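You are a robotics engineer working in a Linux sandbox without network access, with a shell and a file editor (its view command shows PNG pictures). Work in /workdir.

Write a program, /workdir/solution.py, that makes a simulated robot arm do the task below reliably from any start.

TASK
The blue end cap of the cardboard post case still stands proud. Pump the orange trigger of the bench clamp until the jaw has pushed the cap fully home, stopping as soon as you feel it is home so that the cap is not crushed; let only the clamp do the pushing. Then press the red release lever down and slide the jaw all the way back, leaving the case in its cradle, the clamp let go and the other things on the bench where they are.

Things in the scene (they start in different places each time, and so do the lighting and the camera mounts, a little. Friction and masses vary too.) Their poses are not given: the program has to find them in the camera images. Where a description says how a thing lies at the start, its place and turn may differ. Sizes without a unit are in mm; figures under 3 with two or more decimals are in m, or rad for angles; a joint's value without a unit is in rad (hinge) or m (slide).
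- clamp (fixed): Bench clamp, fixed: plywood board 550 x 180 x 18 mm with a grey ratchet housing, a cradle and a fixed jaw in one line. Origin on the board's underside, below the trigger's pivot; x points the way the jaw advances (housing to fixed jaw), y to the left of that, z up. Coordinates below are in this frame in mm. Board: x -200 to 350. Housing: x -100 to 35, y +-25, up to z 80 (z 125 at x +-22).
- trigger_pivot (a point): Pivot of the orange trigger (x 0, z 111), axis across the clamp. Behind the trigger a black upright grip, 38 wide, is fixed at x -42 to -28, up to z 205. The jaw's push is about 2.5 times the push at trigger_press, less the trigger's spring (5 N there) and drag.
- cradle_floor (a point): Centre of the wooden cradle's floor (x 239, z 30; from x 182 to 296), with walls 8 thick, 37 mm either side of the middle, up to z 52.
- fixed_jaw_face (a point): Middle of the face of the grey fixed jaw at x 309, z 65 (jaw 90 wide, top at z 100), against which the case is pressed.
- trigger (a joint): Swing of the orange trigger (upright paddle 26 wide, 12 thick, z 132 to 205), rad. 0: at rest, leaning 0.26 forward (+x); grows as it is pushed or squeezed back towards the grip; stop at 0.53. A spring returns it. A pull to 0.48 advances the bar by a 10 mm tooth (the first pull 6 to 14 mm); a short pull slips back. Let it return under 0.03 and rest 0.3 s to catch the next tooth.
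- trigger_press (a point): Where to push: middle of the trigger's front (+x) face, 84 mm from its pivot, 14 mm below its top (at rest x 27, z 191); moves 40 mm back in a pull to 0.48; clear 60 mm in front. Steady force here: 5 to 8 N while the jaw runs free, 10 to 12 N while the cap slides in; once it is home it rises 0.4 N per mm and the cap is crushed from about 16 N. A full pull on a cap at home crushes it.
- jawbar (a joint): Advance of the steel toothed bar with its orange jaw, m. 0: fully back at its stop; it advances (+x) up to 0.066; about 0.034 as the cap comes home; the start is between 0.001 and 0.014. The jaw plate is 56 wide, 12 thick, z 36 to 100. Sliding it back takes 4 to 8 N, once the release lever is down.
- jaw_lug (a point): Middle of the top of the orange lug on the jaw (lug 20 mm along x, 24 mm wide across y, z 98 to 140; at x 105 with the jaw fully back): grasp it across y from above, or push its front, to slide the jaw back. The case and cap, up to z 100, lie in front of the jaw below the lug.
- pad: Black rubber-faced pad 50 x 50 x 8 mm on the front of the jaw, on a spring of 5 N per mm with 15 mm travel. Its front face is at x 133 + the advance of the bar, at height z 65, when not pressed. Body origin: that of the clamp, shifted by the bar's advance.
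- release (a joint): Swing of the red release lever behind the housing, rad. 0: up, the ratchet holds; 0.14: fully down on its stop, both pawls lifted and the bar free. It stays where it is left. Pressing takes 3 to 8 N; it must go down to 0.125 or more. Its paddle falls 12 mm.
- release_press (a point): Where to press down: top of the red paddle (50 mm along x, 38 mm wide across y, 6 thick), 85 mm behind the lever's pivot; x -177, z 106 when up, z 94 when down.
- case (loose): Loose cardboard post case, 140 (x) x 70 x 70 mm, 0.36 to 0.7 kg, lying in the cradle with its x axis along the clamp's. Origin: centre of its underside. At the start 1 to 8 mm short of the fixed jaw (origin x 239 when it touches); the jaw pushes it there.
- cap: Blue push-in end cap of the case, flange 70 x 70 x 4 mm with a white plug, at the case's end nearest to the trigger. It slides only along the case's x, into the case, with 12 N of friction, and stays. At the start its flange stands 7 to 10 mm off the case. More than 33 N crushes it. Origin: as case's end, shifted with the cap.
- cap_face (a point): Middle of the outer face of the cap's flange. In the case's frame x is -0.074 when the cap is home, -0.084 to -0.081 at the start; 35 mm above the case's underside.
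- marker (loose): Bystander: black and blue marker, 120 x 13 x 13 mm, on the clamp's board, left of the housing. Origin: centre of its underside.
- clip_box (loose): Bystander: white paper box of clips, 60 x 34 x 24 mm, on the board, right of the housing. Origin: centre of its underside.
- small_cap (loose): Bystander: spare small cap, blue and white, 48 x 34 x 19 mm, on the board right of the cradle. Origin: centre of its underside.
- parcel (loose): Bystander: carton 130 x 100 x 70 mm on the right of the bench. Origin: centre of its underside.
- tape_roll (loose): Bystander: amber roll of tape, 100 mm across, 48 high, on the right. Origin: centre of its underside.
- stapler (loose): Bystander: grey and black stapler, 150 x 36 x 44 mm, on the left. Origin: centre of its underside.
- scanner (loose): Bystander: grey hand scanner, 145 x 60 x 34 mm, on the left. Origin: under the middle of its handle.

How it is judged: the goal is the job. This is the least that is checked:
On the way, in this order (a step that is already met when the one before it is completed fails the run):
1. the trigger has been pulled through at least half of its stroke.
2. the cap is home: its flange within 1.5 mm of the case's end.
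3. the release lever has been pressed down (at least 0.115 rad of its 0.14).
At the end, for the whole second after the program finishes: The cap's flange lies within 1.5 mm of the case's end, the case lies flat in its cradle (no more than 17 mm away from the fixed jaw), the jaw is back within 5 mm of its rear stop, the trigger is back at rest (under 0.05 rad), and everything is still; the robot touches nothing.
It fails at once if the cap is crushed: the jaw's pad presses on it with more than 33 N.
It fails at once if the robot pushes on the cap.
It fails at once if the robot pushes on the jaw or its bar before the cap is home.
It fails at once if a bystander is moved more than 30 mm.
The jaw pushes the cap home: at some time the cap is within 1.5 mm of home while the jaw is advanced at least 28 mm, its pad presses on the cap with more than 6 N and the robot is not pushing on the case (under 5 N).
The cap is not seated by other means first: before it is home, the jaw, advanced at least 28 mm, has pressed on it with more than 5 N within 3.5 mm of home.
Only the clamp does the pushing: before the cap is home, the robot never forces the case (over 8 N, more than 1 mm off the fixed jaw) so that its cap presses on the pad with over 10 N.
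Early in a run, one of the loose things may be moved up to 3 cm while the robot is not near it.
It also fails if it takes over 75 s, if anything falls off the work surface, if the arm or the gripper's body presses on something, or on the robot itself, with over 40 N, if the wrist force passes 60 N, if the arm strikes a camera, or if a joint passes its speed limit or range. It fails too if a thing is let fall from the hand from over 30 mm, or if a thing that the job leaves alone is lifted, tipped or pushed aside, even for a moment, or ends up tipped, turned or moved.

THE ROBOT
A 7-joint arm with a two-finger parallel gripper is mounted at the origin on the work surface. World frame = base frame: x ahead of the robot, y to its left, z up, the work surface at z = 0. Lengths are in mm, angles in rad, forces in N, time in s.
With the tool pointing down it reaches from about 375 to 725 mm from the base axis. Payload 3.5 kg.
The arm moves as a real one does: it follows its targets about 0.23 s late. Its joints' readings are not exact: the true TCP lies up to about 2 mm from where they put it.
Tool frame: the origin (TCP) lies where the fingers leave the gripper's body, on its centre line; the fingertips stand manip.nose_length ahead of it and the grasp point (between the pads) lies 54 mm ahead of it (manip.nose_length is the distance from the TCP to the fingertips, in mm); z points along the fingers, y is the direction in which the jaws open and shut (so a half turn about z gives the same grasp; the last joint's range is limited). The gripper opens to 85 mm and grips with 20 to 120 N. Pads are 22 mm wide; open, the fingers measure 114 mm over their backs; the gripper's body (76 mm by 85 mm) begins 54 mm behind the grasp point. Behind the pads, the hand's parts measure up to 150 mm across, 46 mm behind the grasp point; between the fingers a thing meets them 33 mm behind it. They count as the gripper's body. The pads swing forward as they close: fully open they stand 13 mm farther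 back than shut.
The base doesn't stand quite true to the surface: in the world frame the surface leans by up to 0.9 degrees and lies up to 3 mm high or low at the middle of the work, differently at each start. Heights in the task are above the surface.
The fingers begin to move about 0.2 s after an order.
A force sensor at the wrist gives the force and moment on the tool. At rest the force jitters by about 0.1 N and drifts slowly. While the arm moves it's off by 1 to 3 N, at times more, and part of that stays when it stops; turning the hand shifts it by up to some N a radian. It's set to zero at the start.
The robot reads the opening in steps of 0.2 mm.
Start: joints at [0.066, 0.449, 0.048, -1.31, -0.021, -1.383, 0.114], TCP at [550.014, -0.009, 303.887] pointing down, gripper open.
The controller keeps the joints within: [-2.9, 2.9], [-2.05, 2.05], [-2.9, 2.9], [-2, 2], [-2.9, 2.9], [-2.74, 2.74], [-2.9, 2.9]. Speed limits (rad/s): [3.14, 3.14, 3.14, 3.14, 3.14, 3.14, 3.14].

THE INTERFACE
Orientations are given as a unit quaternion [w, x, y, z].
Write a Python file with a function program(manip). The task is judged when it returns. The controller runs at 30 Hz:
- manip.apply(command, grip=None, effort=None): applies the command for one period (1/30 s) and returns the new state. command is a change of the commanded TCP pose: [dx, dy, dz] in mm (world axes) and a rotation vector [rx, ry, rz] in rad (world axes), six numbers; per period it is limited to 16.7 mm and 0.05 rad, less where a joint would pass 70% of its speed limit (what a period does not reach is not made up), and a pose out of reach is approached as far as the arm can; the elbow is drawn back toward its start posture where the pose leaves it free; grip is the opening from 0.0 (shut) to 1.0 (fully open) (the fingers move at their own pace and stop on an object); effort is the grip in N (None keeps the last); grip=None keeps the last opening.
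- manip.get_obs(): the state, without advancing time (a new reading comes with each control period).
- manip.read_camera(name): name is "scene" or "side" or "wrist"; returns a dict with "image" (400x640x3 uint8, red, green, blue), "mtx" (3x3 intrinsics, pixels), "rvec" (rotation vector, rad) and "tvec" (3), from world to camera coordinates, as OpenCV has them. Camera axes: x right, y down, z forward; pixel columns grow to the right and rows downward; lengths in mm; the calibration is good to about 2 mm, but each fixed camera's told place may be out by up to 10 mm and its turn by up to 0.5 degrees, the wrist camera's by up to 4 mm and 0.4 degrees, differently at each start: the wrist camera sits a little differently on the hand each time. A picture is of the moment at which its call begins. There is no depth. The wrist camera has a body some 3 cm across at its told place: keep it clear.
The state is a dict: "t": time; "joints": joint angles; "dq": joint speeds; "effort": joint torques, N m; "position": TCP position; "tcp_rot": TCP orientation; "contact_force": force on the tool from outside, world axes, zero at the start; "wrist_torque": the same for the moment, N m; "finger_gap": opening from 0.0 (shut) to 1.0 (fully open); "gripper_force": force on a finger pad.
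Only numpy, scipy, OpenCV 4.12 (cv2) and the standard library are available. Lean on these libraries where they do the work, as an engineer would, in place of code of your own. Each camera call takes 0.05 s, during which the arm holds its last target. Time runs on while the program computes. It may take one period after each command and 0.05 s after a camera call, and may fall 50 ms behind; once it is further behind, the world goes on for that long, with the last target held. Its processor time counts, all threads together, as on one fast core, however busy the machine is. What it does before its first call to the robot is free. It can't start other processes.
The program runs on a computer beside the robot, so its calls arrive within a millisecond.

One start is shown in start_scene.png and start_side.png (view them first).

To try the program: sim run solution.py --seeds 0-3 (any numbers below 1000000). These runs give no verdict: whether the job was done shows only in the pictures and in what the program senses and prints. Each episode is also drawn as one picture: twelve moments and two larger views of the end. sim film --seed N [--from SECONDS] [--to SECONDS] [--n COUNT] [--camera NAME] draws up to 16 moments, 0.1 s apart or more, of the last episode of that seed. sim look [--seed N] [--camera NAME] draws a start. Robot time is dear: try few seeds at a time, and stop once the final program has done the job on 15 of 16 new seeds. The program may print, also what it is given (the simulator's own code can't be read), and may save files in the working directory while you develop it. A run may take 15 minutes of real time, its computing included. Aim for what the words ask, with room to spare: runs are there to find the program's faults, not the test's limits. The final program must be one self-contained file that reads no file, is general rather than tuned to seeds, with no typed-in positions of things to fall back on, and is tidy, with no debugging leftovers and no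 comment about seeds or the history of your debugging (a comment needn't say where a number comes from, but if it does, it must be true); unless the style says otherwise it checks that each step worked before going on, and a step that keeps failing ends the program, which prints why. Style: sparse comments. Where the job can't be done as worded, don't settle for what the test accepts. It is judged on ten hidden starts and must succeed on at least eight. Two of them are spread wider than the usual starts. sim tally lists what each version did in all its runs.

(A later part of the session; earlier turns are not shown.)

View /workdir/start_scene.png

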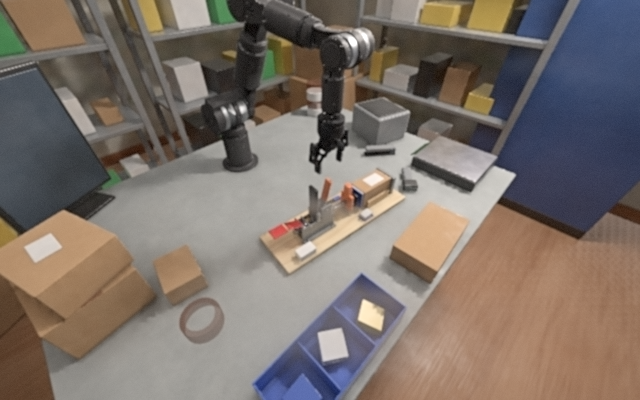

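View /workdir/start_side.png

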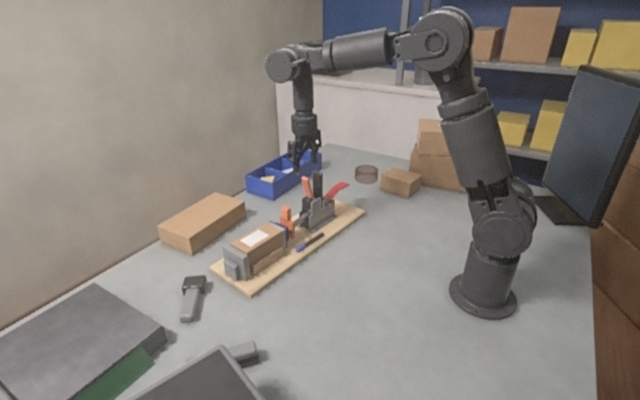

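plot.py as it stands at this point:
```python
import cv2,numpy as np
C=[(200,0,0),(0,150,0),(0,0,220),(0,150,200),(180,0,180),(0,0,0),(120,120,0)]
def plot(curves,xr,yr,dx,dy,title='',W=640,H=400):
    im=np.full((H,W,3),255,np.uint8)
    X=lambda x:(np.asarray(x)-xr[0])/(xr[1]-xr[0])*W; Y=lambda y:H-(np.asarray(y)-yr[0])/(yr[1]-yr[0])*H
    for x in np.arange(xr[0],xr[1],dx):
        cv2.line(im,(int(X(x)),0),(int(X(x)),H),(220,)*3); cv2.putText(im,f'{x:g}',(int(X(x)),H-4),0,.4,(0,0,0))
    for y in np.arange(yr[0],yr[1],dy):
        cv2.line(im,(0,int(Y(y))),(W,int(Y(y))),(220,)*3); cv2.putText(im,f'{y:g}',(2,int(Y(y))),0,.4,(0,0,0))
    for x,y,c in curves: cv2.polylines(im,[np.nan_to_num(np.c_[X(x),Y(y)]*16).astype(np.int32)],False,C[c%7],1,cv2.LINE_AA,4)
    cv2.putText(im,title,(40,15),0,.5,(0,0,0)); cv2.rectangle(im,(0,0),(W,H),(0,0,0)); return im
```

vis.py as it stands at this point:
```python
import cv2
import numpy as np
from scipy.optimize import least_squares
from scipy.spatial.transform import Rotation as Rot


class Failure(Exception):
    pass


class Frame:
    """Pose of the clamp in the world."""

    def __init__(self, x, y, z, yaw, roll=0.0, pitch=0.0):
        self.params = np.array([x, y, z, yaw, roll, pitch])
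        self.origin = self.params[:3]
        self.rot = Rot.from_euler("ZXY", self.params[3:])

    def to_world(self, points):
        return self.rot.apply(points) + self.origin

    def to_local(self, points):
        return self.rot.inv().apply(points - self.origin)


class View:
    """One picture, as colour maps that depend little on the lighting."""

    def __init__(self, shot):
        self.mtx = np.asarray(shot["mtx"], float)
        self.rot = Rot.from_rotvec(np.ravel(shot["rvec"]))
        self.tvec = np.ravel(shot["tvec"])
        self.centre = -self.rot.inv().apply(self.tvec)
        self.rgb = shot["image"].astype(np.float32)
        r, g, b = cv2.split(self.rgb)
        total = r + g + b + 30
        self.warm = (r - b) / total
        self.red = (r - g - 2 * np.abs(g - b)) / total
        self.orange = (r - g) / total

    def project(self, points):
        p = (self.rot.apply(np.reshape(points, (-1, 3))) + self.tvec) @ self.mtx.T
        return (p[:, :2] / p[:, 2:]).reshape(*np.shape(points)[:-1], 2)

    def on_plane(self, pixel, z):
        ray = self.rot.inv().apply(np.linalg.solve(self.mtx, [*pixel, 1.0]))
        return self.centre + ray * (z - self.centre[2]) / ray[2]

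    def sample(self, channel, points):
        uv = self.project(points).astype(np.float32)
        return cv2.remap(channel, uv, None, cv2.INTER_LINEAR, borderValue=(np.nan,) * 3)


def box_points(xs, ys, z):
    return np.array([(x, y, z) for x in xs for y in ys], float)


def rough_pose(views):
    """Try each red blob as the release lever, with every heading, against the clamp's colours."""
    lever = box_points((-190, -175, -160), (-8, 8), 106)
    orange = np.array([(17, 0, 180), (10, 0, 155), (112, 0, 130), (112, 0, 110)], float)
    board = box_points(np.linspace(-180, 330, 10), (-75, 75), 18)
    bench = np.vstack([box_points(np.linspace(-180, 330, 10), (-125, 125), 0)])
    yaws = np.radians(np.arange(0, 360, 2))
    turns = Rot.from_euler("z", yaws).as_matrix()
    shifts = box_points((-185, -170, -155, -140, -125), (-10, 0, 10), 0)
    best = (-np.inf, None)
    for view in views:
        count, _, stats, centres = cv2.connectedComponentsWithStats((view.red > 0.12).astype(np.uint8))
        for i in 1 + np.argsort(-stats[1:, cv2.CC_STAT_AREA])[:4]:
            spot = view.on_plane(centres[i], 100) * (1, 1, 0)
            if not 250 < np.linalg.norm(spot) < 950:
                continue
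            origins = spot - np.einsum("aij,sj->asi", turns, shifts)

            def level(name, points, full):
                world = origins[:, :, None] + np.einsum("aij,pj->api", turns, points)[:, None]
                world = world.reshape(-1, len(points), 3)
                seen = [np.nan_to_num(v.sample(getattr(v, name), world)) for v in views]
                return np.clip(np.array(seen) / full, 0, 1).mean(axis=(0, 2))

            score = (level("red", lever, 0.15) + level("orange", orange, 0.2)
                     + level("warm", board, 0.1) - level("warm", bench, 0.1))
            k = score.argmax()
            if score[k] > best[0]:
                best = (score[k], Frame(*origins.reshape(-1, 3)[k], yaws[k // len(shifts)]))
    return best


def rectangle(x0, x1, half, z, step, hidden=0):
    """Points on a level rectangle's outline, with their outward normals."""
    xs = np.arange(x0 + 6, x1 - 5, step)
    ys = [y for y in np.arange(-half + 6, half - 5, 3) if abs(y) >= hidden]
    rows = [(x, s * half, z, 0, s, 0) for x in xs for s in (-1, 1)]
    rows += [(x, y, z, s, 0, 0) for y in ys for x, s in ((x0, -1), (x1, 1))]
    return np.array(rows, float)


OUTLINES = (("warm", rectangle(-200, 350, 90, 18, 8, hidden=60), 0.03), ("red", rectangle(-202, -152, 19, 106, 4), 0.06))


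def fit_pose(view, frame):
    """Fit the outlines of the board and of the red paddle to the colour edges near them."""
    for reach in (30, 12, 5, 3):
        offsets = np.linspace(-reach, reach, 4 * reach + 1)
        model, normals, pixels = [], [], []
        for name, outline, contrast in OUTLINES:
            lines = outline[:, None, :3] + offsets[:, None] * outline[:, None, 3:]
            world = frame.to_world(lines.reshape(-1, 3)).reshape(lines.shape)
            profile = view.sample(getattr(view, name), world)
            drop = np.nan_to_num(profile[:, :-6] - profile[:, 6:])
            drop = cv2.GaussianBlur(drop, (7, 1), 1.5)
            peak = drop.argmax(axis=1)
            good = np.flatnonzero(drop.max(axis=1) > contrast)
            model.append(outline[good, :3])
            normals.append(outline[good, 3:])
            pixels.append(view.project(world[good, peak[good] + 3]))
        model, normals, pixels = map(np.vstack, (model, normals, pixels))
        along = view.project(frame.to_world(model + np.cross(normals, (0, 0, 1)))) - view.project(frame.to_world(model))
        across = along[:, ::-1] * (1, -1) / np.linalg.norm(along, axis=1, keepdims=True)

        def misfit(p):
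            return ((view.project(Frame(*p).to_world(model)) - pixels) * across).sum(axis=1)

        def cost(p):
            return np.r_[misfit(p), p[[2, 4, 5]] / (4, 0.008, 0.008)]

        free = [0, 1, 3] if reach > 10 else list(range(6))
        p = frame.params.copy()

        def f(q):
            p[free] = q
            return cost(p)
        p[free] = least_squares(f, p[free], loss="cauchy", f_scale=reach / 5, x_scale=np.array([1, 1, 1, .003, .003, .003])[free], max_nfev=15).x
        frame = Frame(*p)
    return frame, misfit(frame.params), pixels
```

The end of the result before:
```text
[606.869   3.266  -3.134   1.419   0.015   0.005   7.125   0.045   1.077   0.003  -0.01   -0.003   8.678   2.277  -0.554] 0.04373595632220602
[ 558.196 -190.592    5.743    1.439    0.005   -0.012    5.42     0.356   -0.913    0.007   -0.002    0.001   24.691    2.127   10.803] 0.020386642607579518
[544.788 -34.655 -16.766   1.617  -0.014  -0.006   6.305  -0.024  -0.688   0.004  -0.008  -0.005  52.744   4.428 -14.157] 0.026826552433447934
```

```bash
cd /workdir; cat > t6.py <<'E'
from vis import *
from plot import plot
import pickle,glob,sys
np.set_printoptions(precision=2,suppress=True,linewidth=200)
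fs=sorted(glob.glob('d/e*.pk')); rows=[];G=[]
for f,x0 in zip(fs,(13.4,26.5,17.6)):
    L,S=pickle.load(open(f,'rb')); fr=Frame(*S[-1][2]);A=[]
    for k in range(4):
        l=[e for e in L if e[0] in(f'pull{k}',)]
        if not l: continue
        P=np.array([e[2]['position']+Rot.from_quat(e[2]['tcp_rot'],scalar_first=True).apply([0,7,72.6]) for e in l]); P=fr.to_local(P)
        F=fr.rot.inv().apply(np.array([e[2]['contact_force'] for e in l])); F-=F[:8].mean(0)
        a=np.arctan2(P[:,0]-x0+27.4,P[:,2]-111)-fr.params[5]
        A.append((x0-P[:,0],F[:,0]*np.cos(a)-F[:,2]*np.sin(a),k))
        if x0==17.6 and k<2: print(np.c_[P,F,[e[2]['gripper_force'] for e in l],[e[2]['finger_gap'] for e in l]][38:54])
    G.append(plot(A,(-10,50),(-2,18),5,1,f,H=600))
    rows.append([c['image'][...,::-1] for t,c,p in S if t=='pull0'][0])
cv2.imwrite('g.png',np.vstack([np.hstack(G),np.hstack(rows)]))
E
python3 t6.py
```

View /workdir/g.png

```text
[[ 23.87   0.89 190.03  -0.29  -0.55  -0.45   0.     0.  ]
 [ 23.36   0.98 190.03  -0.63  -0.05  -0.35   0.     0.  ]
 [ 22.85   1.07 190.04  -0.44  -0.06  -0.71   0.     0.  ]
 [ 22.36   1.1  190.1    0.1    0.11  -0.69   0.     0.  ]
 [ 21.86   1.04 190.25   0.33  -0.71  -0.5    0.     0.  ]
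 [ 21.63   1.   190.28   1.92   0.24  -0.46   0.97  -0.  ]
 [ 21.57   0.97 190.3    2.53   0.94  -0.62   1.36  -0.  ]
 [ 21.46   0.96 190.32   4.12   0.78  -0.44   1.82  -0.  ]
 [ 21.19   0.96 190.42   3.42   0.97  -0.65   1.75  -0.  ]
 [ 20.8    0.97 190.54   3.41   0.97  -0.64   1.76  -0.  ]
 [ 20.35   0.96 190.67   3.53   1.14  -0.41   1.75  -0.  ]
 [ 19.79   0.96 190.82   3.66   1.1   -1.     1.8   -0.  ]
 [ 19.17   0.96 190.98   3.49   0.98  -0.4    1.82  -0.  ]
 [ 18.55   0.94 191.14   3.72   0.95  -0.36   1.85  -0.  ]
 [ 17.93   0.94 191.34   3.61   1.32  -1.11   1.77  -0.  ]
 [ 17.31   0.93 191.52   3.72   1.52  -1.27   1.72  -0.  ]]
[[ 23.72   0.6  190.34  -0.32  -0.38  -0.02   0.     0.  ]
 [ 23.22   0.68 190.36  -0.32  -0.5   -0.51   0.     0.  ]
 [ 22.71   0.75 190.49  -0.16  -0.34  -0.24   0.     0.  ]
 [ 22.2    0.82 190.65   0.1    0.29  -0.61   0.     0.  ]
 [ 21.71   0.89 190.82   0.43  -0.37  -0.56   0.45  -0.  ]
 [ 21.48   0.84 190.94   2.81   0.72  -2.32   1.47  -0.  ]
 [ 21.11   0.69 191.29   0.34   0.03  -0.09   0.08  -0.  ]
 [ 20.45   0.58 191.7   -0.22   0.2    0.08   0.    -0.  ]
 [ 19.76   0.51 192.04  -0.63   0.23  -0.52   0.    -0.  ]
 [ 19.18   0.45 192.32  -0.46   0.18  -0.08   0.    -0.  ]
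 [ 18.65   0.4  192.56  -0.35  -0.35  -0.14   0.    -0.  ]
 [ 18.14   0.33 192.77  -0.49  -0.09   0.05   0.    -0.  ]
 [ 17.76   0.28 192.89   1.91   0.19  -0.84   1.38  -0.  ]
 [ 17.62   0.26 192.92   3.68   0.78  -1.33   1.9   -0.  ]
 [ 17.36   0.26 193.     3.79   1.14  -1.69   1.92  -0.  ]
 [ 16.96   0.25 193.12   3.72   0.72  -1.18   1.92  -0.  ]]
```

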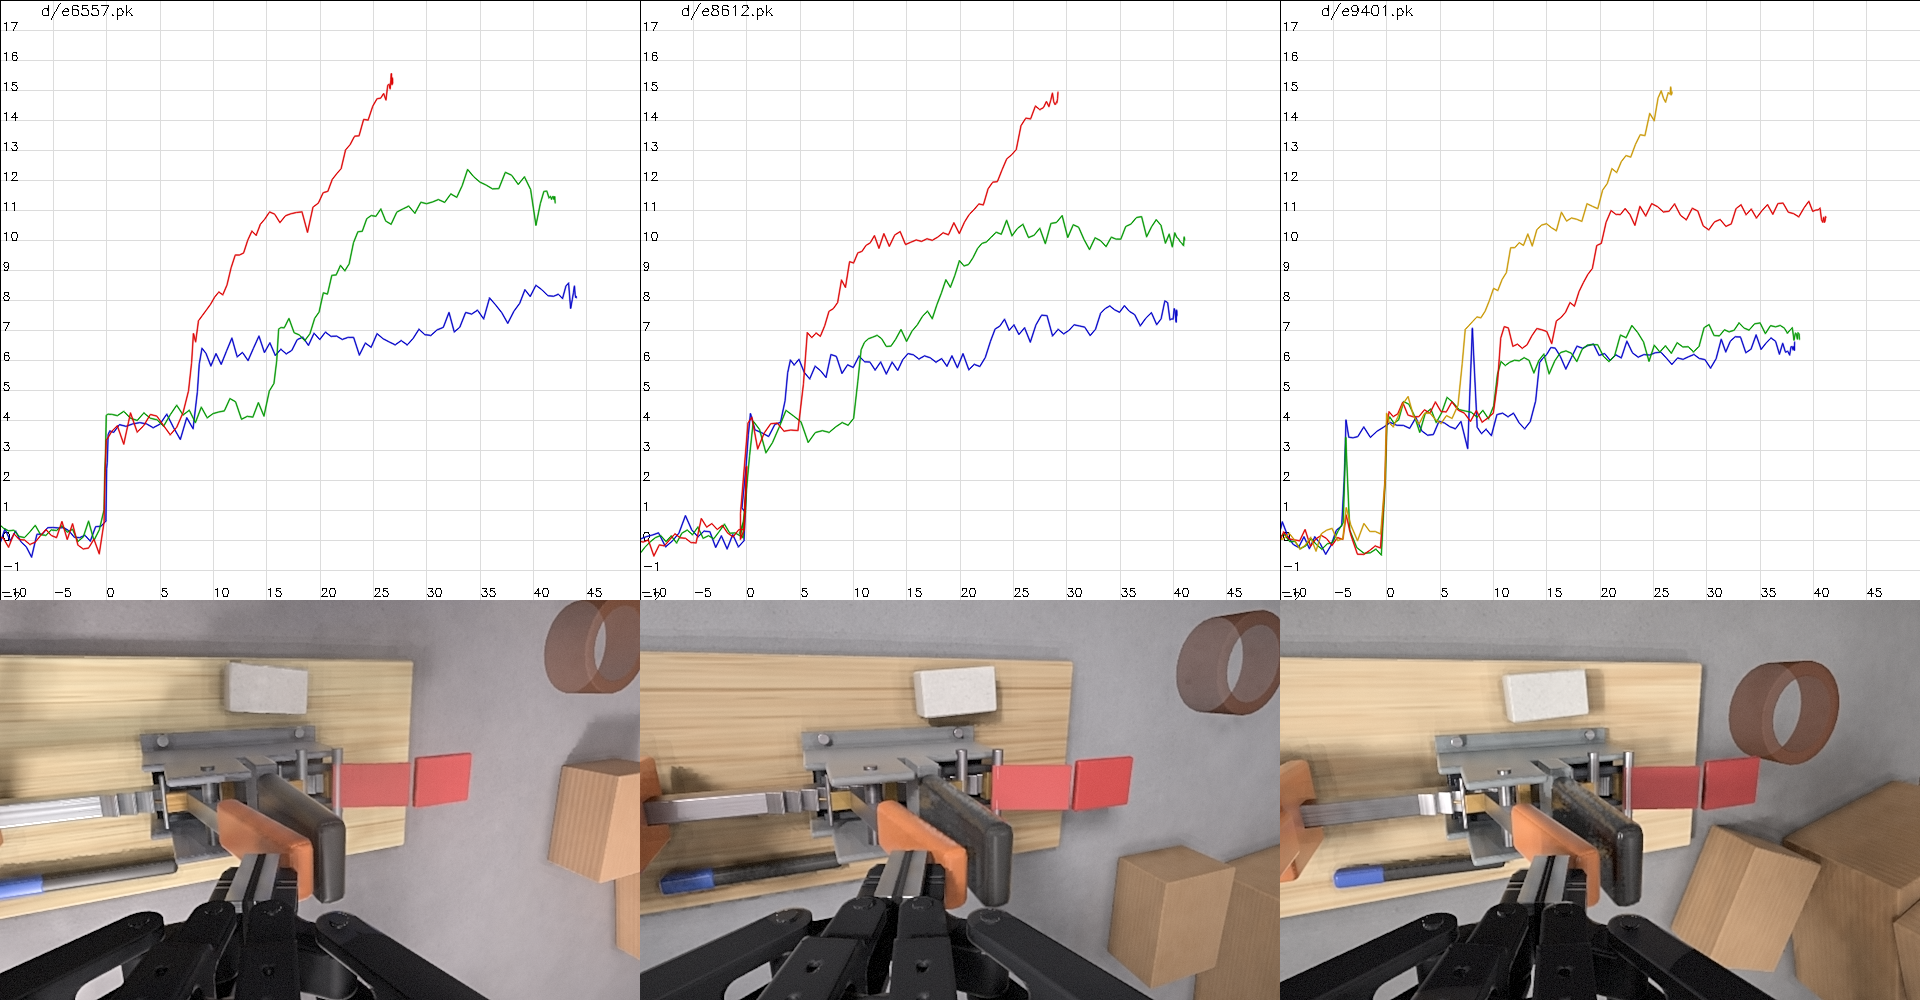

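```bash
cd /workdir; cat > solution.py <<'E'
"""Seat the cap with the bench clamp, then release the clamp and slide its jaw back.

Lengths are in mm and, unless named world, in the clamp's frame. All pushing is
done with the tips of the shut fingers.
"""
import cv2
import numpy as np
from scipy.optimize import least_squares
from scipy.spatial.transform import Rotation as Rot

RATE = 30
TIME_LIMIT = 75

PIVOT_Z = 111
PRESS_RADIUS = 84.2
PRESS_X = 27.4
RELEASE_X, RELEASE_Z = -174, 106
LUG_REAR_X, LUG_FRONT_X, LUG_TOP_Z = 95, 115, 140
CASE_TOP_Z = 100
TRAVEL_Z = 235

TIP_HALF_WIDTH = 7
LEAN = 0.55  # keeps the fingers' shoulders off the top of the trigger
STROKE = 41.5
SLIDE_FORCE_MIN = 9.0
HOME_RISE = 1.5
PULL_FORCE_MAX = 13.8
SEATED_FLANGE = 5.0  # apparent width of the seated flange, bevels included
HOME_GAP = 0.9


class Failure(Exception):
    pass


class Frame:
    """Pose of the clamp in the world."""

    def __init__(self, x, y, z, yaw, roll=0.0, pitch=0.0):
        self.params = np.array([x, y, z, yaw, roll, pitch])
        self.origin = self.params[:3]
        self.rot = Rot.from_euler("ZXY", self.params[3:])

    def to_world(self, points):
        return np.asarray(points) @ self.rot.as_matrix().T + self.origin

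    def to_local(self, points):
        return (points - self.origin) @ self.rot.as_matrix()


class View:
    """One picture with its camera and its colour maps."""

    def __init__(self, shot):
        self.mtx = np.asarray(shot["mtx"], float)
        self.rot = Rot.from_rotvec(np.ravel(shot["rvec"]))
        self.tvec = np.ravel(shot["tvec"])
        self.centre = -self.rot.inv().apply(self.tvec)
        r, g, b = cv2.split(shot["image"].astype(np.float32))
        total = r + g + b + 30
        # Ratios are for recognising colours; plain differences keep edges in their place.
        self.maps = {"wood": (r - b) / total, "orange": (r - g) / total,
                     "red": (r - g - 2 * np.abs(g - b)) / total, "r-b": r - b, "r-g": r - g}

    def project(self, world):
        p = (world @ self.rot.as_matrix().T + self.tvec) @ self.mtx.T
        return p[..., :2] / p[..., 2:]

    def on_plane(self, pixel, z):
        ray = self.rot.inv().apply(np.linalg.solve(self.mtx, [*pixel, 1.0]))
        return self.centre + ray * (z - self.centre[2]) / ray[2]

    def sample(self, name, world):
        pixels = self.project(world).astype(np.float32)
        return cv2.remap(self.maps[name], pixels, None, cv2.INTER_LINEAR, borderValue=np.nan)


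def grid(xs, ys, z):
    return np.array([(x, y, z) for x in xs for y in ys], float)


def rough_pose(views):
    """Try each red blob as the release lever, with every heading, against the clamp's colours."""
    along = np.linspace(-180, 330, 10)
    pattern = (("red", grid((-185, -170, -155), (-8, 8), RELEASE_Z), 0.15, 1),
               ("orange", np.array([(17, 0, 180), (10, 0, 155), (112, 0, 130), (112, 0, 110)]), 0.2, 1),
               ("wood", grid(along, (-75, 75), 18), 0.1, 1),
               ("wood", grid(along, (-125, 125), 0), 0.1, -1))
    yaws = np.radians(np.arange(0, 360, 2))
    turns = Rot.from_euler("z", yaws).as_matrix()
    on_lever = grid((-185, -170, -155, -140, -125), (-10, 0, 10), 0)
    best_score, best = 1.0, None
    for view in views:
        _, _, stats, centres = cv2.connectedComponentsWithStats((view.maps["red"] > 0.12).astype(np.uint8))
        spots = [view.on_plane(centres[i], RELEASE_Z) * (1, 1, 0)
                 for i in 1 + np.argsort(-stats[1:, cv2.CC_STAT_AREA])]
        for spot in [s for s in spots if 250 < np.linalg.norm(s) < 950][:4]:
            origins = spot - np.einsum("aij,sj->asi", turns, on_lever)
            score = 0
            for name, points, full, sign in pattern:
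                world = origins[:, :, None] + np.einsum("aij,pj->api", turns, points)[:, None]
                seen = np.nan_to_num([v.sample(name, world.reshape(-1, len(points), 3)) for v in views])
                score = score + sign * np.clip(seen / full, 0, 1).mean(axis=(0, 2))
            k = score.argmax()
            if score[k] > best_score:
                best_score, best = score[k], Frame(*origins.reshape(-1, 3)[k], yaws[k // len(on_lever)])
    if best is None:
        raise Failure("the clamp was not found in the fixed cameras")
    return best


def edge(xs, ys, z, normal):
    points = grid(xs, ys, z)
    return np.hstack([points, np.tile((*normal, 0), (len(points), 1))])


def model_edges():
    """Edges seen from above, as (colour map, least contrast, points with outward normals)."""
    length = np.linspace(-190, 340, 40)
    ends = np.r_[-84:-59:4, 60:85:4]
    paddle = np.linspace(-190, -152, 8)
    return ([("r-b", 8, edge(length, [90 * s], 18, (0, s))) for s in (-1, 1)]
            + [("r-b", 8, edge([x], ends, 18, (s, 0))) for x, s in ((-200, -1), (350, 1))]
            + [("r-g", 20, edge(paddle, [19 * s], RELEASE_Z, (0, s))) for s in (-1, 1)]
            + [("r-g", 20, edge([-196], np.linspace(-13, 13, 8), RELEASE_Z, (-1, 0)))]
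            + [("r-g", 20, edge([30.5], np.linspace(-7, 7, 8), 203, (1, 0)))]
            + [("r-g", 20, edge(np.linspace(21, 27, 4), [13 * s], 203, (0, s))) for s in (-1, 1)])


def find_edge(view, frame, name, contrast, points, reach):
    offsets = np.linspace(-reach, reach, 8 * reach + 1)
    world = frame.to_world(points[:, None, :3] + offsets[:, None] * points[:, None, 3:])
    profile = view.sample(name, world)
    drop = cv2.GaussianBlur(np.nan_to_num(profile[:, :-12] - profile[:, 12:]), (13, 1), 3)
    good = np.flatnonzero(drop.max(axis=1) > contrast)
    return points[good], view.project(world[good, drop.argmax(axis=1)[good] + 6])


def fit_pose(view, frame):
    """Fit the clamp's edges to an overhead picture, with a weak pull towards a level bench."""
    edges = model_edges()
    spread = np.array([30, 30, 4, 0.1, 0.007, 0.007])
    for reach in (30, 14, 7, 5):
        found = [find_edge(view, frame, *e, reach) for e in edges]
        points, pixels = (np.vstack(part) for part in zip(*found))
        weight = np.concatenate([np.full(len(p), 2 / np.sqrt(len(e[2]))) for (p, _), e in zip(found, edges)])
        start = view.project(frame.to_world(points[:, :3]))
        along = view.project(frame.to_world(points[:, :3] + np.cross(points[:, 3:], (0, 0, 1)))) - start
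        across = along[:, ::-1] * (1, -1) / np.linalg.norm(along, axis=1, keepdims=True)
        prior = frame.params * (1, 1, 0, 1, 0, 0)

        def misfit(params):
            return ((view.project(Frame(*params).to_world(points[:, :3])) - pixels) * across).sum(axis=1)

        def cost(params):
            scale = reach / 4
            return np.r_[weight * scale * np.arctan(misfit(params) / scale), (params - prior) / spread]

        frame = Frame(*least_squares(cost, frame.params, x_scale=spread, max_nfev=15).x)
    agree = np.split(np.abs(misfit(frame.params)) < 2, np.cumsum([len(p) for p, _ in found])[:-1])
    return frame, np.mean([a.sum() / len(e[2]) for a, e in zip(agree, edges)])


def crossing(xs, profile, start, level, step):
    """Where the profile first passes the level, going from index start in the given direction."""
    side = np.sign(profile[start::step] - level)
    past = np.flatnonzero(side != side[0])
    if not len(past):
        raise Failure("an edge of the cap or the jaw is not visible")
    return xs[start + step * past[0]] - step * (xs[1] - xs[0]) / 2


def measure(view, frame):
    """The jaw's advance and the gap behind the cap's flange, from a picture taken above the cap."""
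    def profile(name, xs, ys, z):
        world = frame.to_world(grid(xs, ys, z).reshape(len(xs), len(ys), 3))
        return view.sample(name, world).mean(axis=1)

    xs = np.arange(80, 150, 0.1)
    lug = profile("r-g", xs, np.linspace(-5, 5, 7), LUG_TOP_Z)
    advance = crossing(xs, lug, 0, (lug.max() + lug[:50].mean()) / 2, 1) - LUG_REAR_X

    xs = np.arange(125, 190, 0.1)
    tint = profile("r-b", xs, np.r_[-26:-14, 15:27], CASE_TOP_Z)
    flange, cardboard = tint.argmin(), tint[-100:].mean()
    if not (lug.max() > 20 and tint[flange] < -10 and cardboard > 10):
        raise Failure("the cap, the case or the jaw is not where the clamp should hold it")
    outer_face = crossing(xs, tint, flange, tint[flange] / 2, -1)
    case_end = crossing(xs, tint, len(xs) - 1, cardboard / 2, -1)
    return advance, case_end - outer_face - SEATED_FLANGE


class Arm:
    """Absolute TCP targets in the world, on top of the incremental interface."""

    def __init__(self, manip):
        self.manip = manip
        self.read(manip.get_obs())
        self.target = (self.pos, self.rot)

    def read(self, state):
        self.time = state["t"]
        self.pos = np.asarray(state["position"], float)
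        self.rot = Rot.from_quat(state["tcp_rot"], scalar_first=True)
        self.force = np.asarray(state["contact_force"], float)

    def step(self, pos, rot):
        turn = (rot * self.target[1].inv()).as_rotvec()
        self.read(self.manip.apply([*(pos - self.target[0]), *turn], grip=0.0, effort=60))
        self.target = (pos, rot)

    def wait(self, seconds):
        """Hold still; returns the mean force."""
        forces = []
        for _ in range(round(seconds * RATE)):
            self.step(*self.target)
            forces.append(self.force)
        return np.mean(forces, axis=0)

    def move(self, pos, rot, speed=220):
        p0, r0 = self.target
        turn = (rot * r0.inv()).as_rotvec()
        seconds = max(np.linalg.norm(pos - p0) / speed, np.linalg.norm(turn) / 0.9) + 0.25
        for u in np.linspace(0, 1, round(seconds * RATE) + 1)[1:]:
            f = u * u * (3 - 2 * u)
            self.step(p0 + f * (pos - p0), Rot.from_rotvec(f * turn) * r0)
            if np.linalg.norm(self.force) > 30:
                raise Failure("the hand ran into something")


def sliding_force(trace):
    """Highest level at which the force stayed flat for 6 mm of a pull's (travel, force) trace."""
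    travel, force = np.transpose(trace)
    window = travel > travel[-1] - 6
    if window.all() or window.sum() < 8:
        return 0.0
    slope = np.polyfit(travel[window], force[window], 1)[0]
    return np.median(force[window]) if abs(slope) < 0.1 else 0.0


class Job:
    def __init__(self, manip):
        self.manip = manip
        self.arm = Arm(manip)
        wrist = View(manip.read_camera("wrist"))
        self.camera_rot = self.arm.rot.inv() * wrist.rot.inv()
        self.camera_pos = self.arm.rot.inv().apply(wrist.centre - self.arm.pos)
        self.clamp = None
        self.side = 1  # sign of the tool's y along the clamp's -x
        self.shift = 0.0  # felt minus seen x of the trigger
        self.plateau = 0.0

    def hand_rot(self, lean):
        down = Rot.from_matrix([[0, -self.side, 0], [-self.side, 0, 0], [0, 0, -1]])
        return self.clamp.rot * Rot.from_euler("y", lean) * down

    def tip_in_tool(self, lean):
        return np.array([0, self.side * TIP_HALF_WIDTH if lean else 0, self.manip.nose_length])

    def pose(self, x, z, lean=LEAN):
        """TCP pose that puts the fingertips (when leaning, their leading edge) at x, z."""
        rot = self.hand_rot(lean)
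        return self.clamp.to_world([x + self.shift, 0, z]) - rot.apply(self.tip_in_tool(lean)), rot

    def tip(self, lean=LEAN):
        x, _, z = self.clamp.to_local(self.arm.pos + self.arm.rot.apply(self.tip_in_tool(lean)))
        return x - self.shift, z

    def tare(self):
        self.arm.wait(0.35)
        return self.arm.wait(0.2)

    def force(self, zero):
        return self.clamp.rot.inv().apply(self.arm.force - zero)

    def look(self, x, z):
        """Picture straight down from x, z."""
        down = Rot.from_matrix(np.diag([-self.side, self.side, -1]))
        rot = self.clamp.rot * down * self.camera_rot.inv()
        self.arm.move(self.clamp.to_world([x, 0, z]) - rot.apply(self.camera_pos), rot)
        self.arm.wait(0.5)
        return View(self.manip.read_camera("wrist"))

    def inspect(self):
        advance, gap = measure(self.look(171, 400), self.clamp)
        print(f"{self.arm.time:.1f} s: jaw at {advance:.1f} mm, cap gap {gap:.1f} mm")
        return advance, gap

    def locate(self):
        self.clamp = rough_pose([View(self.manip.read_camera(name)) for name in ("scene", "side")])
        self.side = 1 if (self.clamp.rot.inv() * self.arm.rot).apply([0, 1, 0])[0] < 0 else -1
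        for _ in range(3):
            view = self.look(55, 540)
            self.arm.target = (self.arm.pos, self.arm.rot)
            self.clamp, quality = fit_pose(view, self.clamp)
            if quality > 0.7:
                return
        raise Failure("the clamp's outline does not fit the wrist picture")

    def pull(self, stroke):
        """One pull, cut short if the force climbs off its sliding level. True if it did."""
        rest_z = PIVOT_Z + np.sqrt(PRESS_RADIUS ** 2 - PRESS_X ** 2)
        x = PRESS_X + 14
        self.arm.move(*self.pose(x + 6, rest_z + 30))
        self.arm.move(*self.pose(x, rest_z))
        zero = self.tare()
        recent, trace = [(x, 0.0)] * 5, []
        contact, radius, push, home = None, PRESS_RADIUS, 0.0, False
        while not home:
            tip_x, tip_z = self.tip()
            arm_x = PRESS_X if contact is None else PRESS_X + tip_x - contact
            angle = np.arctan2(arm_x, tip_z - PIVOT_Z)
            fx, _, fz = self.force(zero)
            # Only the force along the swing counts: the fingertips' friction acts along the trigger.
            recent = recent[1:] + [(tip_x, fx * np.cos(angle) - fz * np.sin(angle))]
            push = np.median([f for _, f in recent])
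            if contact is None:
                if push > 2:
                    contact = recent[2][0]
                elif x < PRESS_X - 18:
                    raise Failure("the trigger was not felt where it was seen")
            else:
                trace.append((contact - tip_x, recent[-1][1]))
                self.plateau = max(self.plateau, sliding_force(trace))
                limit = self.plateau + HOME_RISE if self.plateau > SLIDE_FORCE_MIN else np.inf
                home = push > min(limit, PULL_FORCE_MAX)
                radius += 0.3 * (fx * np.sin(angle) + fz * np.cos(angle)) / RATE
                if x < contact - stroke - push / 4:  # the arm yields about 1 mm per 4 N
                    break
            x -= (9 if push > SLIDE_FORCE_MIN - 0.5 else 18) / RATE
            self.arm.step(*self.pose(x, PIVOT_Z + np.sqrt(radius ** 2 - arm_x ** 2)))
        if not home:
            self.arm.wait(0.3)
        travel = contact - self.tip()[0]
        print(f"{self.arm.time:.1f} s: pulled {travel:.1f} mm to {push:.1f} N")
        self.shift += contact - PRESS_X
        self.arm.move(*self.pose(PRESS_X + 10, rest_z + 2), speed=70)
        self.arm.move(*self.pose(PRESS_X + 25, TRAVEL_Z))
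        return home and travel < stroke - 3  # later than that it may be the trigger's own stop

    def seat_cap(self):
        advance, gap = self.inspect()
        stroke, misses = STROKE, 0
        while self.arm.time < TIME_LIMIT - 24:
            felt_home = self.pull(stroke)
            before = advance
            advance, gap = self.inspect()
            if felt_home and gap < HOME_GAP:
                return advance
            if felt_home:
                self.plateau += 0.7
            elif advance < before + 3:
                stroke += 1.5
            misses += advance < before + 3
            if misses == 3:
                raise Failure(f"the jaw no longer advances and the cap stands {gap:.1f} mm proud")
        if gap > HOME_GAP:
            raise Failure(f"out of time with the cap {gap:.1f} mm proud")
        return advance

    def push_to_stop(self, start, direction, slow_from, reach, stop_force, lean):
        """Push along a line in the x-z plane until it resists; returns how far the tips went."""
        start, direction = np.array(start, float), np.array(direction, float)
        self.arm.move(*self.pose(*start, lean))
        zero = self.tare()
        sent, recent = 0.0, [0.0] * 3
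        while np.median(recent) < stop_force and sent < reach:
            sent += (9 if sent > slow_from or np.median(recent) > stop_force - 3 else 22) / RATE
            self.arm.step(*self.pose(*(start + sent * direction), lean))
            recent = recent[1:] + [-self.force(zero)[::2] @ direction]
        self.arm.wait(0.15)
        gone = (self.tip(lean) - start) @ direction
        self.arm.move(*self.pose(*(start + (gone - 8) * direction), lean), speed=70)
        return gone if sent < reach else None

    def press_release(self):
        self.arm.move(*self.pose(RELEASE_X, TRAVEL_Z + 10, 0))
        for stop_force in (12, 18):
            gone = self.push_to_stop((RELEASE_X, RELEASE_Z + 12), (0, -1), 14, 40, stop_force, 0)
            if gone is not None and gone > 12 + 6:
                print(f"{self.arm.time:.1f} s: release lever down {gone - 12:.1f} mm")
                self.arm.move(*self.pose(RELEASE_X, TRAVEL_Z + 10, 0))
                return
        raise Failure("the release lever did not go down")

    def slide_jaw_back(self, advance):
        x, z = LUG_FRONT_X + advance + 10, LUG_TOP_Z - 13
        self.arm.move(*self.pose(x - 30, TRAVEL_Z + 10))
        self.arm.move(*self.pose(x, z + 35))
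        self.push_to_stop((x, z), (-1, 0), advance + 6, advance + 22, 12, LEAN)
        self.arm.move(*self.pose(LUG_FRONT_X + 15, z + 70))

    def run(self):
        self.locate()
        advance = self.seat_cap()
        for _ in range(2):
            self.press_release()
            self.slide_jaw_back(advance)
            advance, gap = self.inspect()
            if advance < 3 or self.arm.time > TIME_LIMIT - 17:
                break
        if advance >= 3:
            raise Failure(f"the jaw stays {advance:.1f} mm from its rear stop")
        print("done: cap home, lever down, jaw back")


def program(manip):
    try:
        Job(manip).run()
    except Failure as why:
        print("stopped:", why)
E
cat > t7.py <<'E'
from solution import *
import pickle,glob,time
np.set_printoptions(precision=3,suppress=True,linewidth=200)
for f,x0 in zip(sorted(glob.glob('d/e*.pk')),(13.4,26.5,17.6)):
    L,S=pickle.load(open(f,'rb')); old=Frame(*S[-1][2])
    fr=rough_pose([View(S[1][1]),View(S[2][1])]); t=time.time()
    fr,q=fit_pose(View(S[3][1]),fr); print(fr.params,q,time.time()-t,'touch',fr.to_local(old.to_world([x0,0,191])))
    for t,c,p in S:
        if t=='near': print('   ',np.array(measure(View(c),fr)),fr.to_local(View(c).centre))
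E
python3 t7.py
```

```text
[606.167   0.158  -3.614   1.422   0.008  -0.008] 0.9775 0.021646738052368164 touch [ 25.428  -1.18  198.819]
    [10.55  6.6 ] [179.307  -2.344 403.396]
    [23.15  6.9 ] [180.633  -2.392 400.915]
    [30.15  1.1 ] [180.04   -2.269 401.926]
    [32.15  0.1 ] [180.082  -2.28  401.929]
[545.317 -82.962  -2.674   1.621  -0.014  -0.014] 0.9824999999999999 0.021219253540039062 touch [ 31.318  -0.61  195.289]
    [8.65 7.9 ] [168.138  -0.449 403.88 ]
    [21.05  8.3 ] [169.181  -0.827 401.121]
    [29.15  2.1 ] [168.101  -0.626 402.062]
    [32.05  0.3 ] [168.203  -0.623 402.046]
[ 557.394 -214.591   -4.862    1.438   -0.006   -0.015] 0.9925 0.0193936824798584 touch [ 28.861  -2.796 198.597]
    [3.45 8.1 ] [177.491  -5.187 403.545]
    [12.05  8.1 ] [179.185  -5.523 401.333]
    [21.95  8.4 ] [178.757  -5.317 402.246]
    [30.55  1.8 ] [178.814  -5.323 402.24 ]
    [32.75  0.6 ] [178.776  -5.318 402.239]
```

```bash
cd /workdir; cat > wrap.py <<'E'

import pickle,sys,zlib
class Spy:
    def __init__(s,m): s.m=m; s.nose_length=m.nose_length; s.L=[]; s.S=[]; s.n=0
    def get_obs(s): return s.m.get_obs()
    def apply(s,*a,**k):
        st=s.m.apply(*a,**k); f=sys._getframe(2)
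        s.L.append((f.f_code.co_name,f.f_back.f_code.co_name,st,None if s.job is None or s.job.clamp is None else (s.job.clamp.params,s.job.shift,s.job.plateau))); return st
    def read_camera(s,n):
        c=s.m.read_camera(n); s.S.append(c); return c
def program(manip):
    s=Spy(manip); s.job=None
    try:
        s.job=Job(s); s.job.run()
    except Failure as why: print('stopped:',why)
    finally:
        n=zlib.crc32(s.S[0]['image'].tobytes())%10000
        print(n,s.job.clamp.params.round(3),round(s.job.shift,1),round(s.job.plateau,1)); pickle.dump((s.L,s.S),open(f'r/{n}.pk','wb'))
E
cat > t8.py <<'E'
from solution import *
from plot import plot
import pickle,glob,itertools
np.set_printoptions(precision=1,suppress=True,linewidth=200)
G=[]
for f in sorted(glob.glob('r/*.pk')):
    L,S=pickle.load(open(f,'rb')); fr=Frame(*L[-1][3][0]); sh=L[-1][3][1]; A=[];B=[];D=[];k=0
    for (a,b),g in itertools.groupby(L,lambda e:e[:2]):
        g=list(g)
        if a not in('pull','push_to_stop'): continue
        y=0 if b=='press_release' else 7
        P=fr.to_local(np.array([e[2]['position']+Rot.from_quat(e[2]['tcp_rot'],scalar_first=True).apply([0,y,72.6]) for e in g])); P[:,0]-=sh
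        F=fr.rot.inv().apply(np.array([e[2]['contact_force'] for e in g])); F-=F[:4].mean(0)
        if a=='pull':
            an=np.arctan2(P[:,0],P[:,2]-111); A+=[(27.4-P[:,0],F[:,0]*np.cos(an)-F[:,2]*np.sin(an),k),(27.4-P[:,0],(F[:,0]*np.sin(an)+F[:,2]*np.cos(an))/4,k)];k+=1
        elif y==0: B.append((106-P[:,2],F[:,2],len(B))); print(f,'paddle touch z',P[np.argmax(F[:,2]>1.5),2].round(1),'end',P[-1])
        else: B+=[(P[:,0]-115,F[:,0],2),(P[:,0]-115,F[:,2],3)]; print('   lug end',P[-1])
    J=np.array([e[2]['joints'] for e in L]); print('   joints',J.min(0),J.max(0))
    G.append(np.hstack([plot(A,(-10,50),(-3,18),5,1,f),plot(B,(-10,45),(-3,18),5,1),S[-1]['image'][...,::-1]]))
cv2.imwrite('g.png',np.vstack(G[:4]))
if len(G)>4: cv2.imwrite('g2.png',np.vstack(G[4:8]))
E
mkdir -p r; cat solution.py wrap.py > dev.py; sim run dev.py --seeds 1-4; python3 t8.py
```

View /workdir/g.png

```text
seed 1: ran (45.44 s, 0.06 s of it while the program computed)
  peaks (forces smoothed over 0.04 s; joint_speed as a share of its limit): {'wrist_N': 25.54, 'joint_speed': 0.31}
  printed:
    3.4 s: jaw at 10.4 mm, cap gap 6.6 mm
    8.8 s: pulled 41.1 mm to 7.4 N
    11.8 s: jaw at 22.2 mm, cap gap 7.1 mm
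    17.8 s: pulled 38.4 mm to 12.1 N
    20.7 s: jaw at 29.3 mm, cap gap 1.9 mm
    25.9 s: pulled 23.8 mm to 13.1 N
    28.6 s: jaw at 32.0 mm, cap gap -0.0 mm
    34.1 s: release lever down 6.9 mm
    44.1 s: jaw at -0.5 mm, cap gap -0.2 mm
    done: cap home, lever down, jaw back
    1513 [ 6.06086e+02  4.20000e-02 -3.38000e+00  1.42200e+00  9.00000e-03
     -7.00000e-03] -1.0 11.3
seed 2: ran (53.88 s, 0.05 s of it while the program computed)
  peaks (forces smoothed over 0.04 s; joint_speed as a share of its limit): {'wrist_N': 18.61, 'joint_speed': 0.24}
  printed:
    3.5 s: jaw at 2.9 mm, cap gap 8.0 mm
    8.8 s: pulled 41.3 mm to 7.2 N
    11.7 s: jaw at 12.9 mm, cap gap 8.3 mm
    17.2 s: pulled 42.1 mm to 8.0 N
    20.1 s: jaw at 23.1 mm, cap gap 8.5 mm
    26.8 s: pulled 41.9 mm to 12.4 N
    29.7 s: jaw at 30.6 mm, cap gap 1.2 mm
    34.5 s: pulled 22.7 mm to 13.0 N
    37.2 s: jaw at 32.1 mm, cap gap 0.5 mm
    42.8 s: release lever down 7.9 mm
    52.5 s: jaw at -0.3 mm, cap gap -0.0 mm
    done: cap home, lever down, jaw back
    6211 [ 5.57463e+02 -2.14425e+02 -4.61900e+00  1.43800e+00 -6.00000e-03
     -1.40000e-02] 2.0 11.0
seed 3: ran (46.02 s)
  peaks (forces smoothed over 0.04 s; joint_speed as a share of its limit): {'wrist_N': 21.74, 'joint_speed': 0.27}
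  printed:
    3.3 s: jaw at 8.5 mm, cap gap 7.9 mm
    8.7 s: pulled 39.3 mm to 8.1 N
    11.6 s: jaw at 21.2 mm, cap gap 8.2 mm
    18.2 s: pulled 41.1 mm to 12.0 N
    21.1 s: jaw at 29.8 mm, cap gap 1.8 mm
    26.1 s: pulled 23.4 mm to 12.6 N
    28.9 s: jaw at 32.0 mm, cap gap 0.4 mm
    34.5 s: release lever down 8.3 mm
    44.7 s: jaw at -0.6 mm, cap gap -0.0 mm
    done: cap home, lever down, jaw back
    5584 [ 5.45387e+02 -8.30180e+01 -2.53600e+00  1.62100e+00 -1.40000e-02
     -1.40000e-02] 1.4 10.9
seed 4: ran (37.8 s)
  peaks (forces smoothed over 0.04 s; joint_speed as a share of its limit): {'wrist_N': 28.6, 'joint_speed': 0.21}
  printed:
    3.3 s: jaw at 12.6 mm, cap gap 7.2 mm
    8.7 s: pulled 40.6 mm to 8.9 N
    11.6 s: jaw at 22.5 mm, cap gap 7.7 mm
    17.7 s: pulled 37.8 mm to 12.2 N
    20.6 s: jaw at 29.6 mm, cap gap 1.6 mm
    25.8 s: pulled 22.6 mm to 13.0 N
    28.5 s: jaw at 32.1 mm, cap gap 0.2 mm
    stopped: the release lever did not go down
    8260 [ 5.45333e+02 -1.74249e+02 -2.15100e+00  1.32400e+00  4.00000e-03
     -6.00000e-03] 1.1 11.4
seed 1 drawn, picture: /workdir/pics/film_10_1.png
seed 2 drawn, picture: /workdir/pics/film_10_2.png
seed 3 drawn, picture: /workdir/pics/film_10_3.png
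seed 4 drawn, picture: /workdir/pics/film_10_4.png
4 run
r/1513.pk paddle touch z 109.7 end [-176.3   -0.2   99.4]
   lug end [111.6   0.  127.7]
   joints [-0.3  0.3 -0.1 -1.3 -0.5 -1.9 -0. ] [ 0.5  1.1  0.1 -0.6  0.  -1.1  0.7]
r/5584.pk paddle touch z 108.4 end [-176.5   -0.    97.9]
   lug end [111.3   0.1 127.3]
   joints [-0.4  0.1 -0.2 -1.7 -0.5 -1.5 -0.4] [ 0.6  0.7  0.1 -1.1  0.1 -1.   0.7]
r/6211.pk paddle touch z 108.8 end [-177.3    0.1   98.2]
   lug end [112.3   0.  127.2]
   joints [-0.6  0.2 -0.2 -1.6 -0.5 -1.6 -0.4] [ 0.3  0.8  0.2 -0.8  0.1 -1.   0.6]
r/8260.pk paddle touch z 113.2 end [-176.2   -0.1  102.4]
r/8260.pk paddle touch z 103.1 end [-173.9   -0.2  102.5]
   joints [-0.5  0.2 -0.2 -1.6 -0.4 -1.5 -0.3] [ 0.2  0.7  0.1 -1.   0.  -1.   0.5]
```

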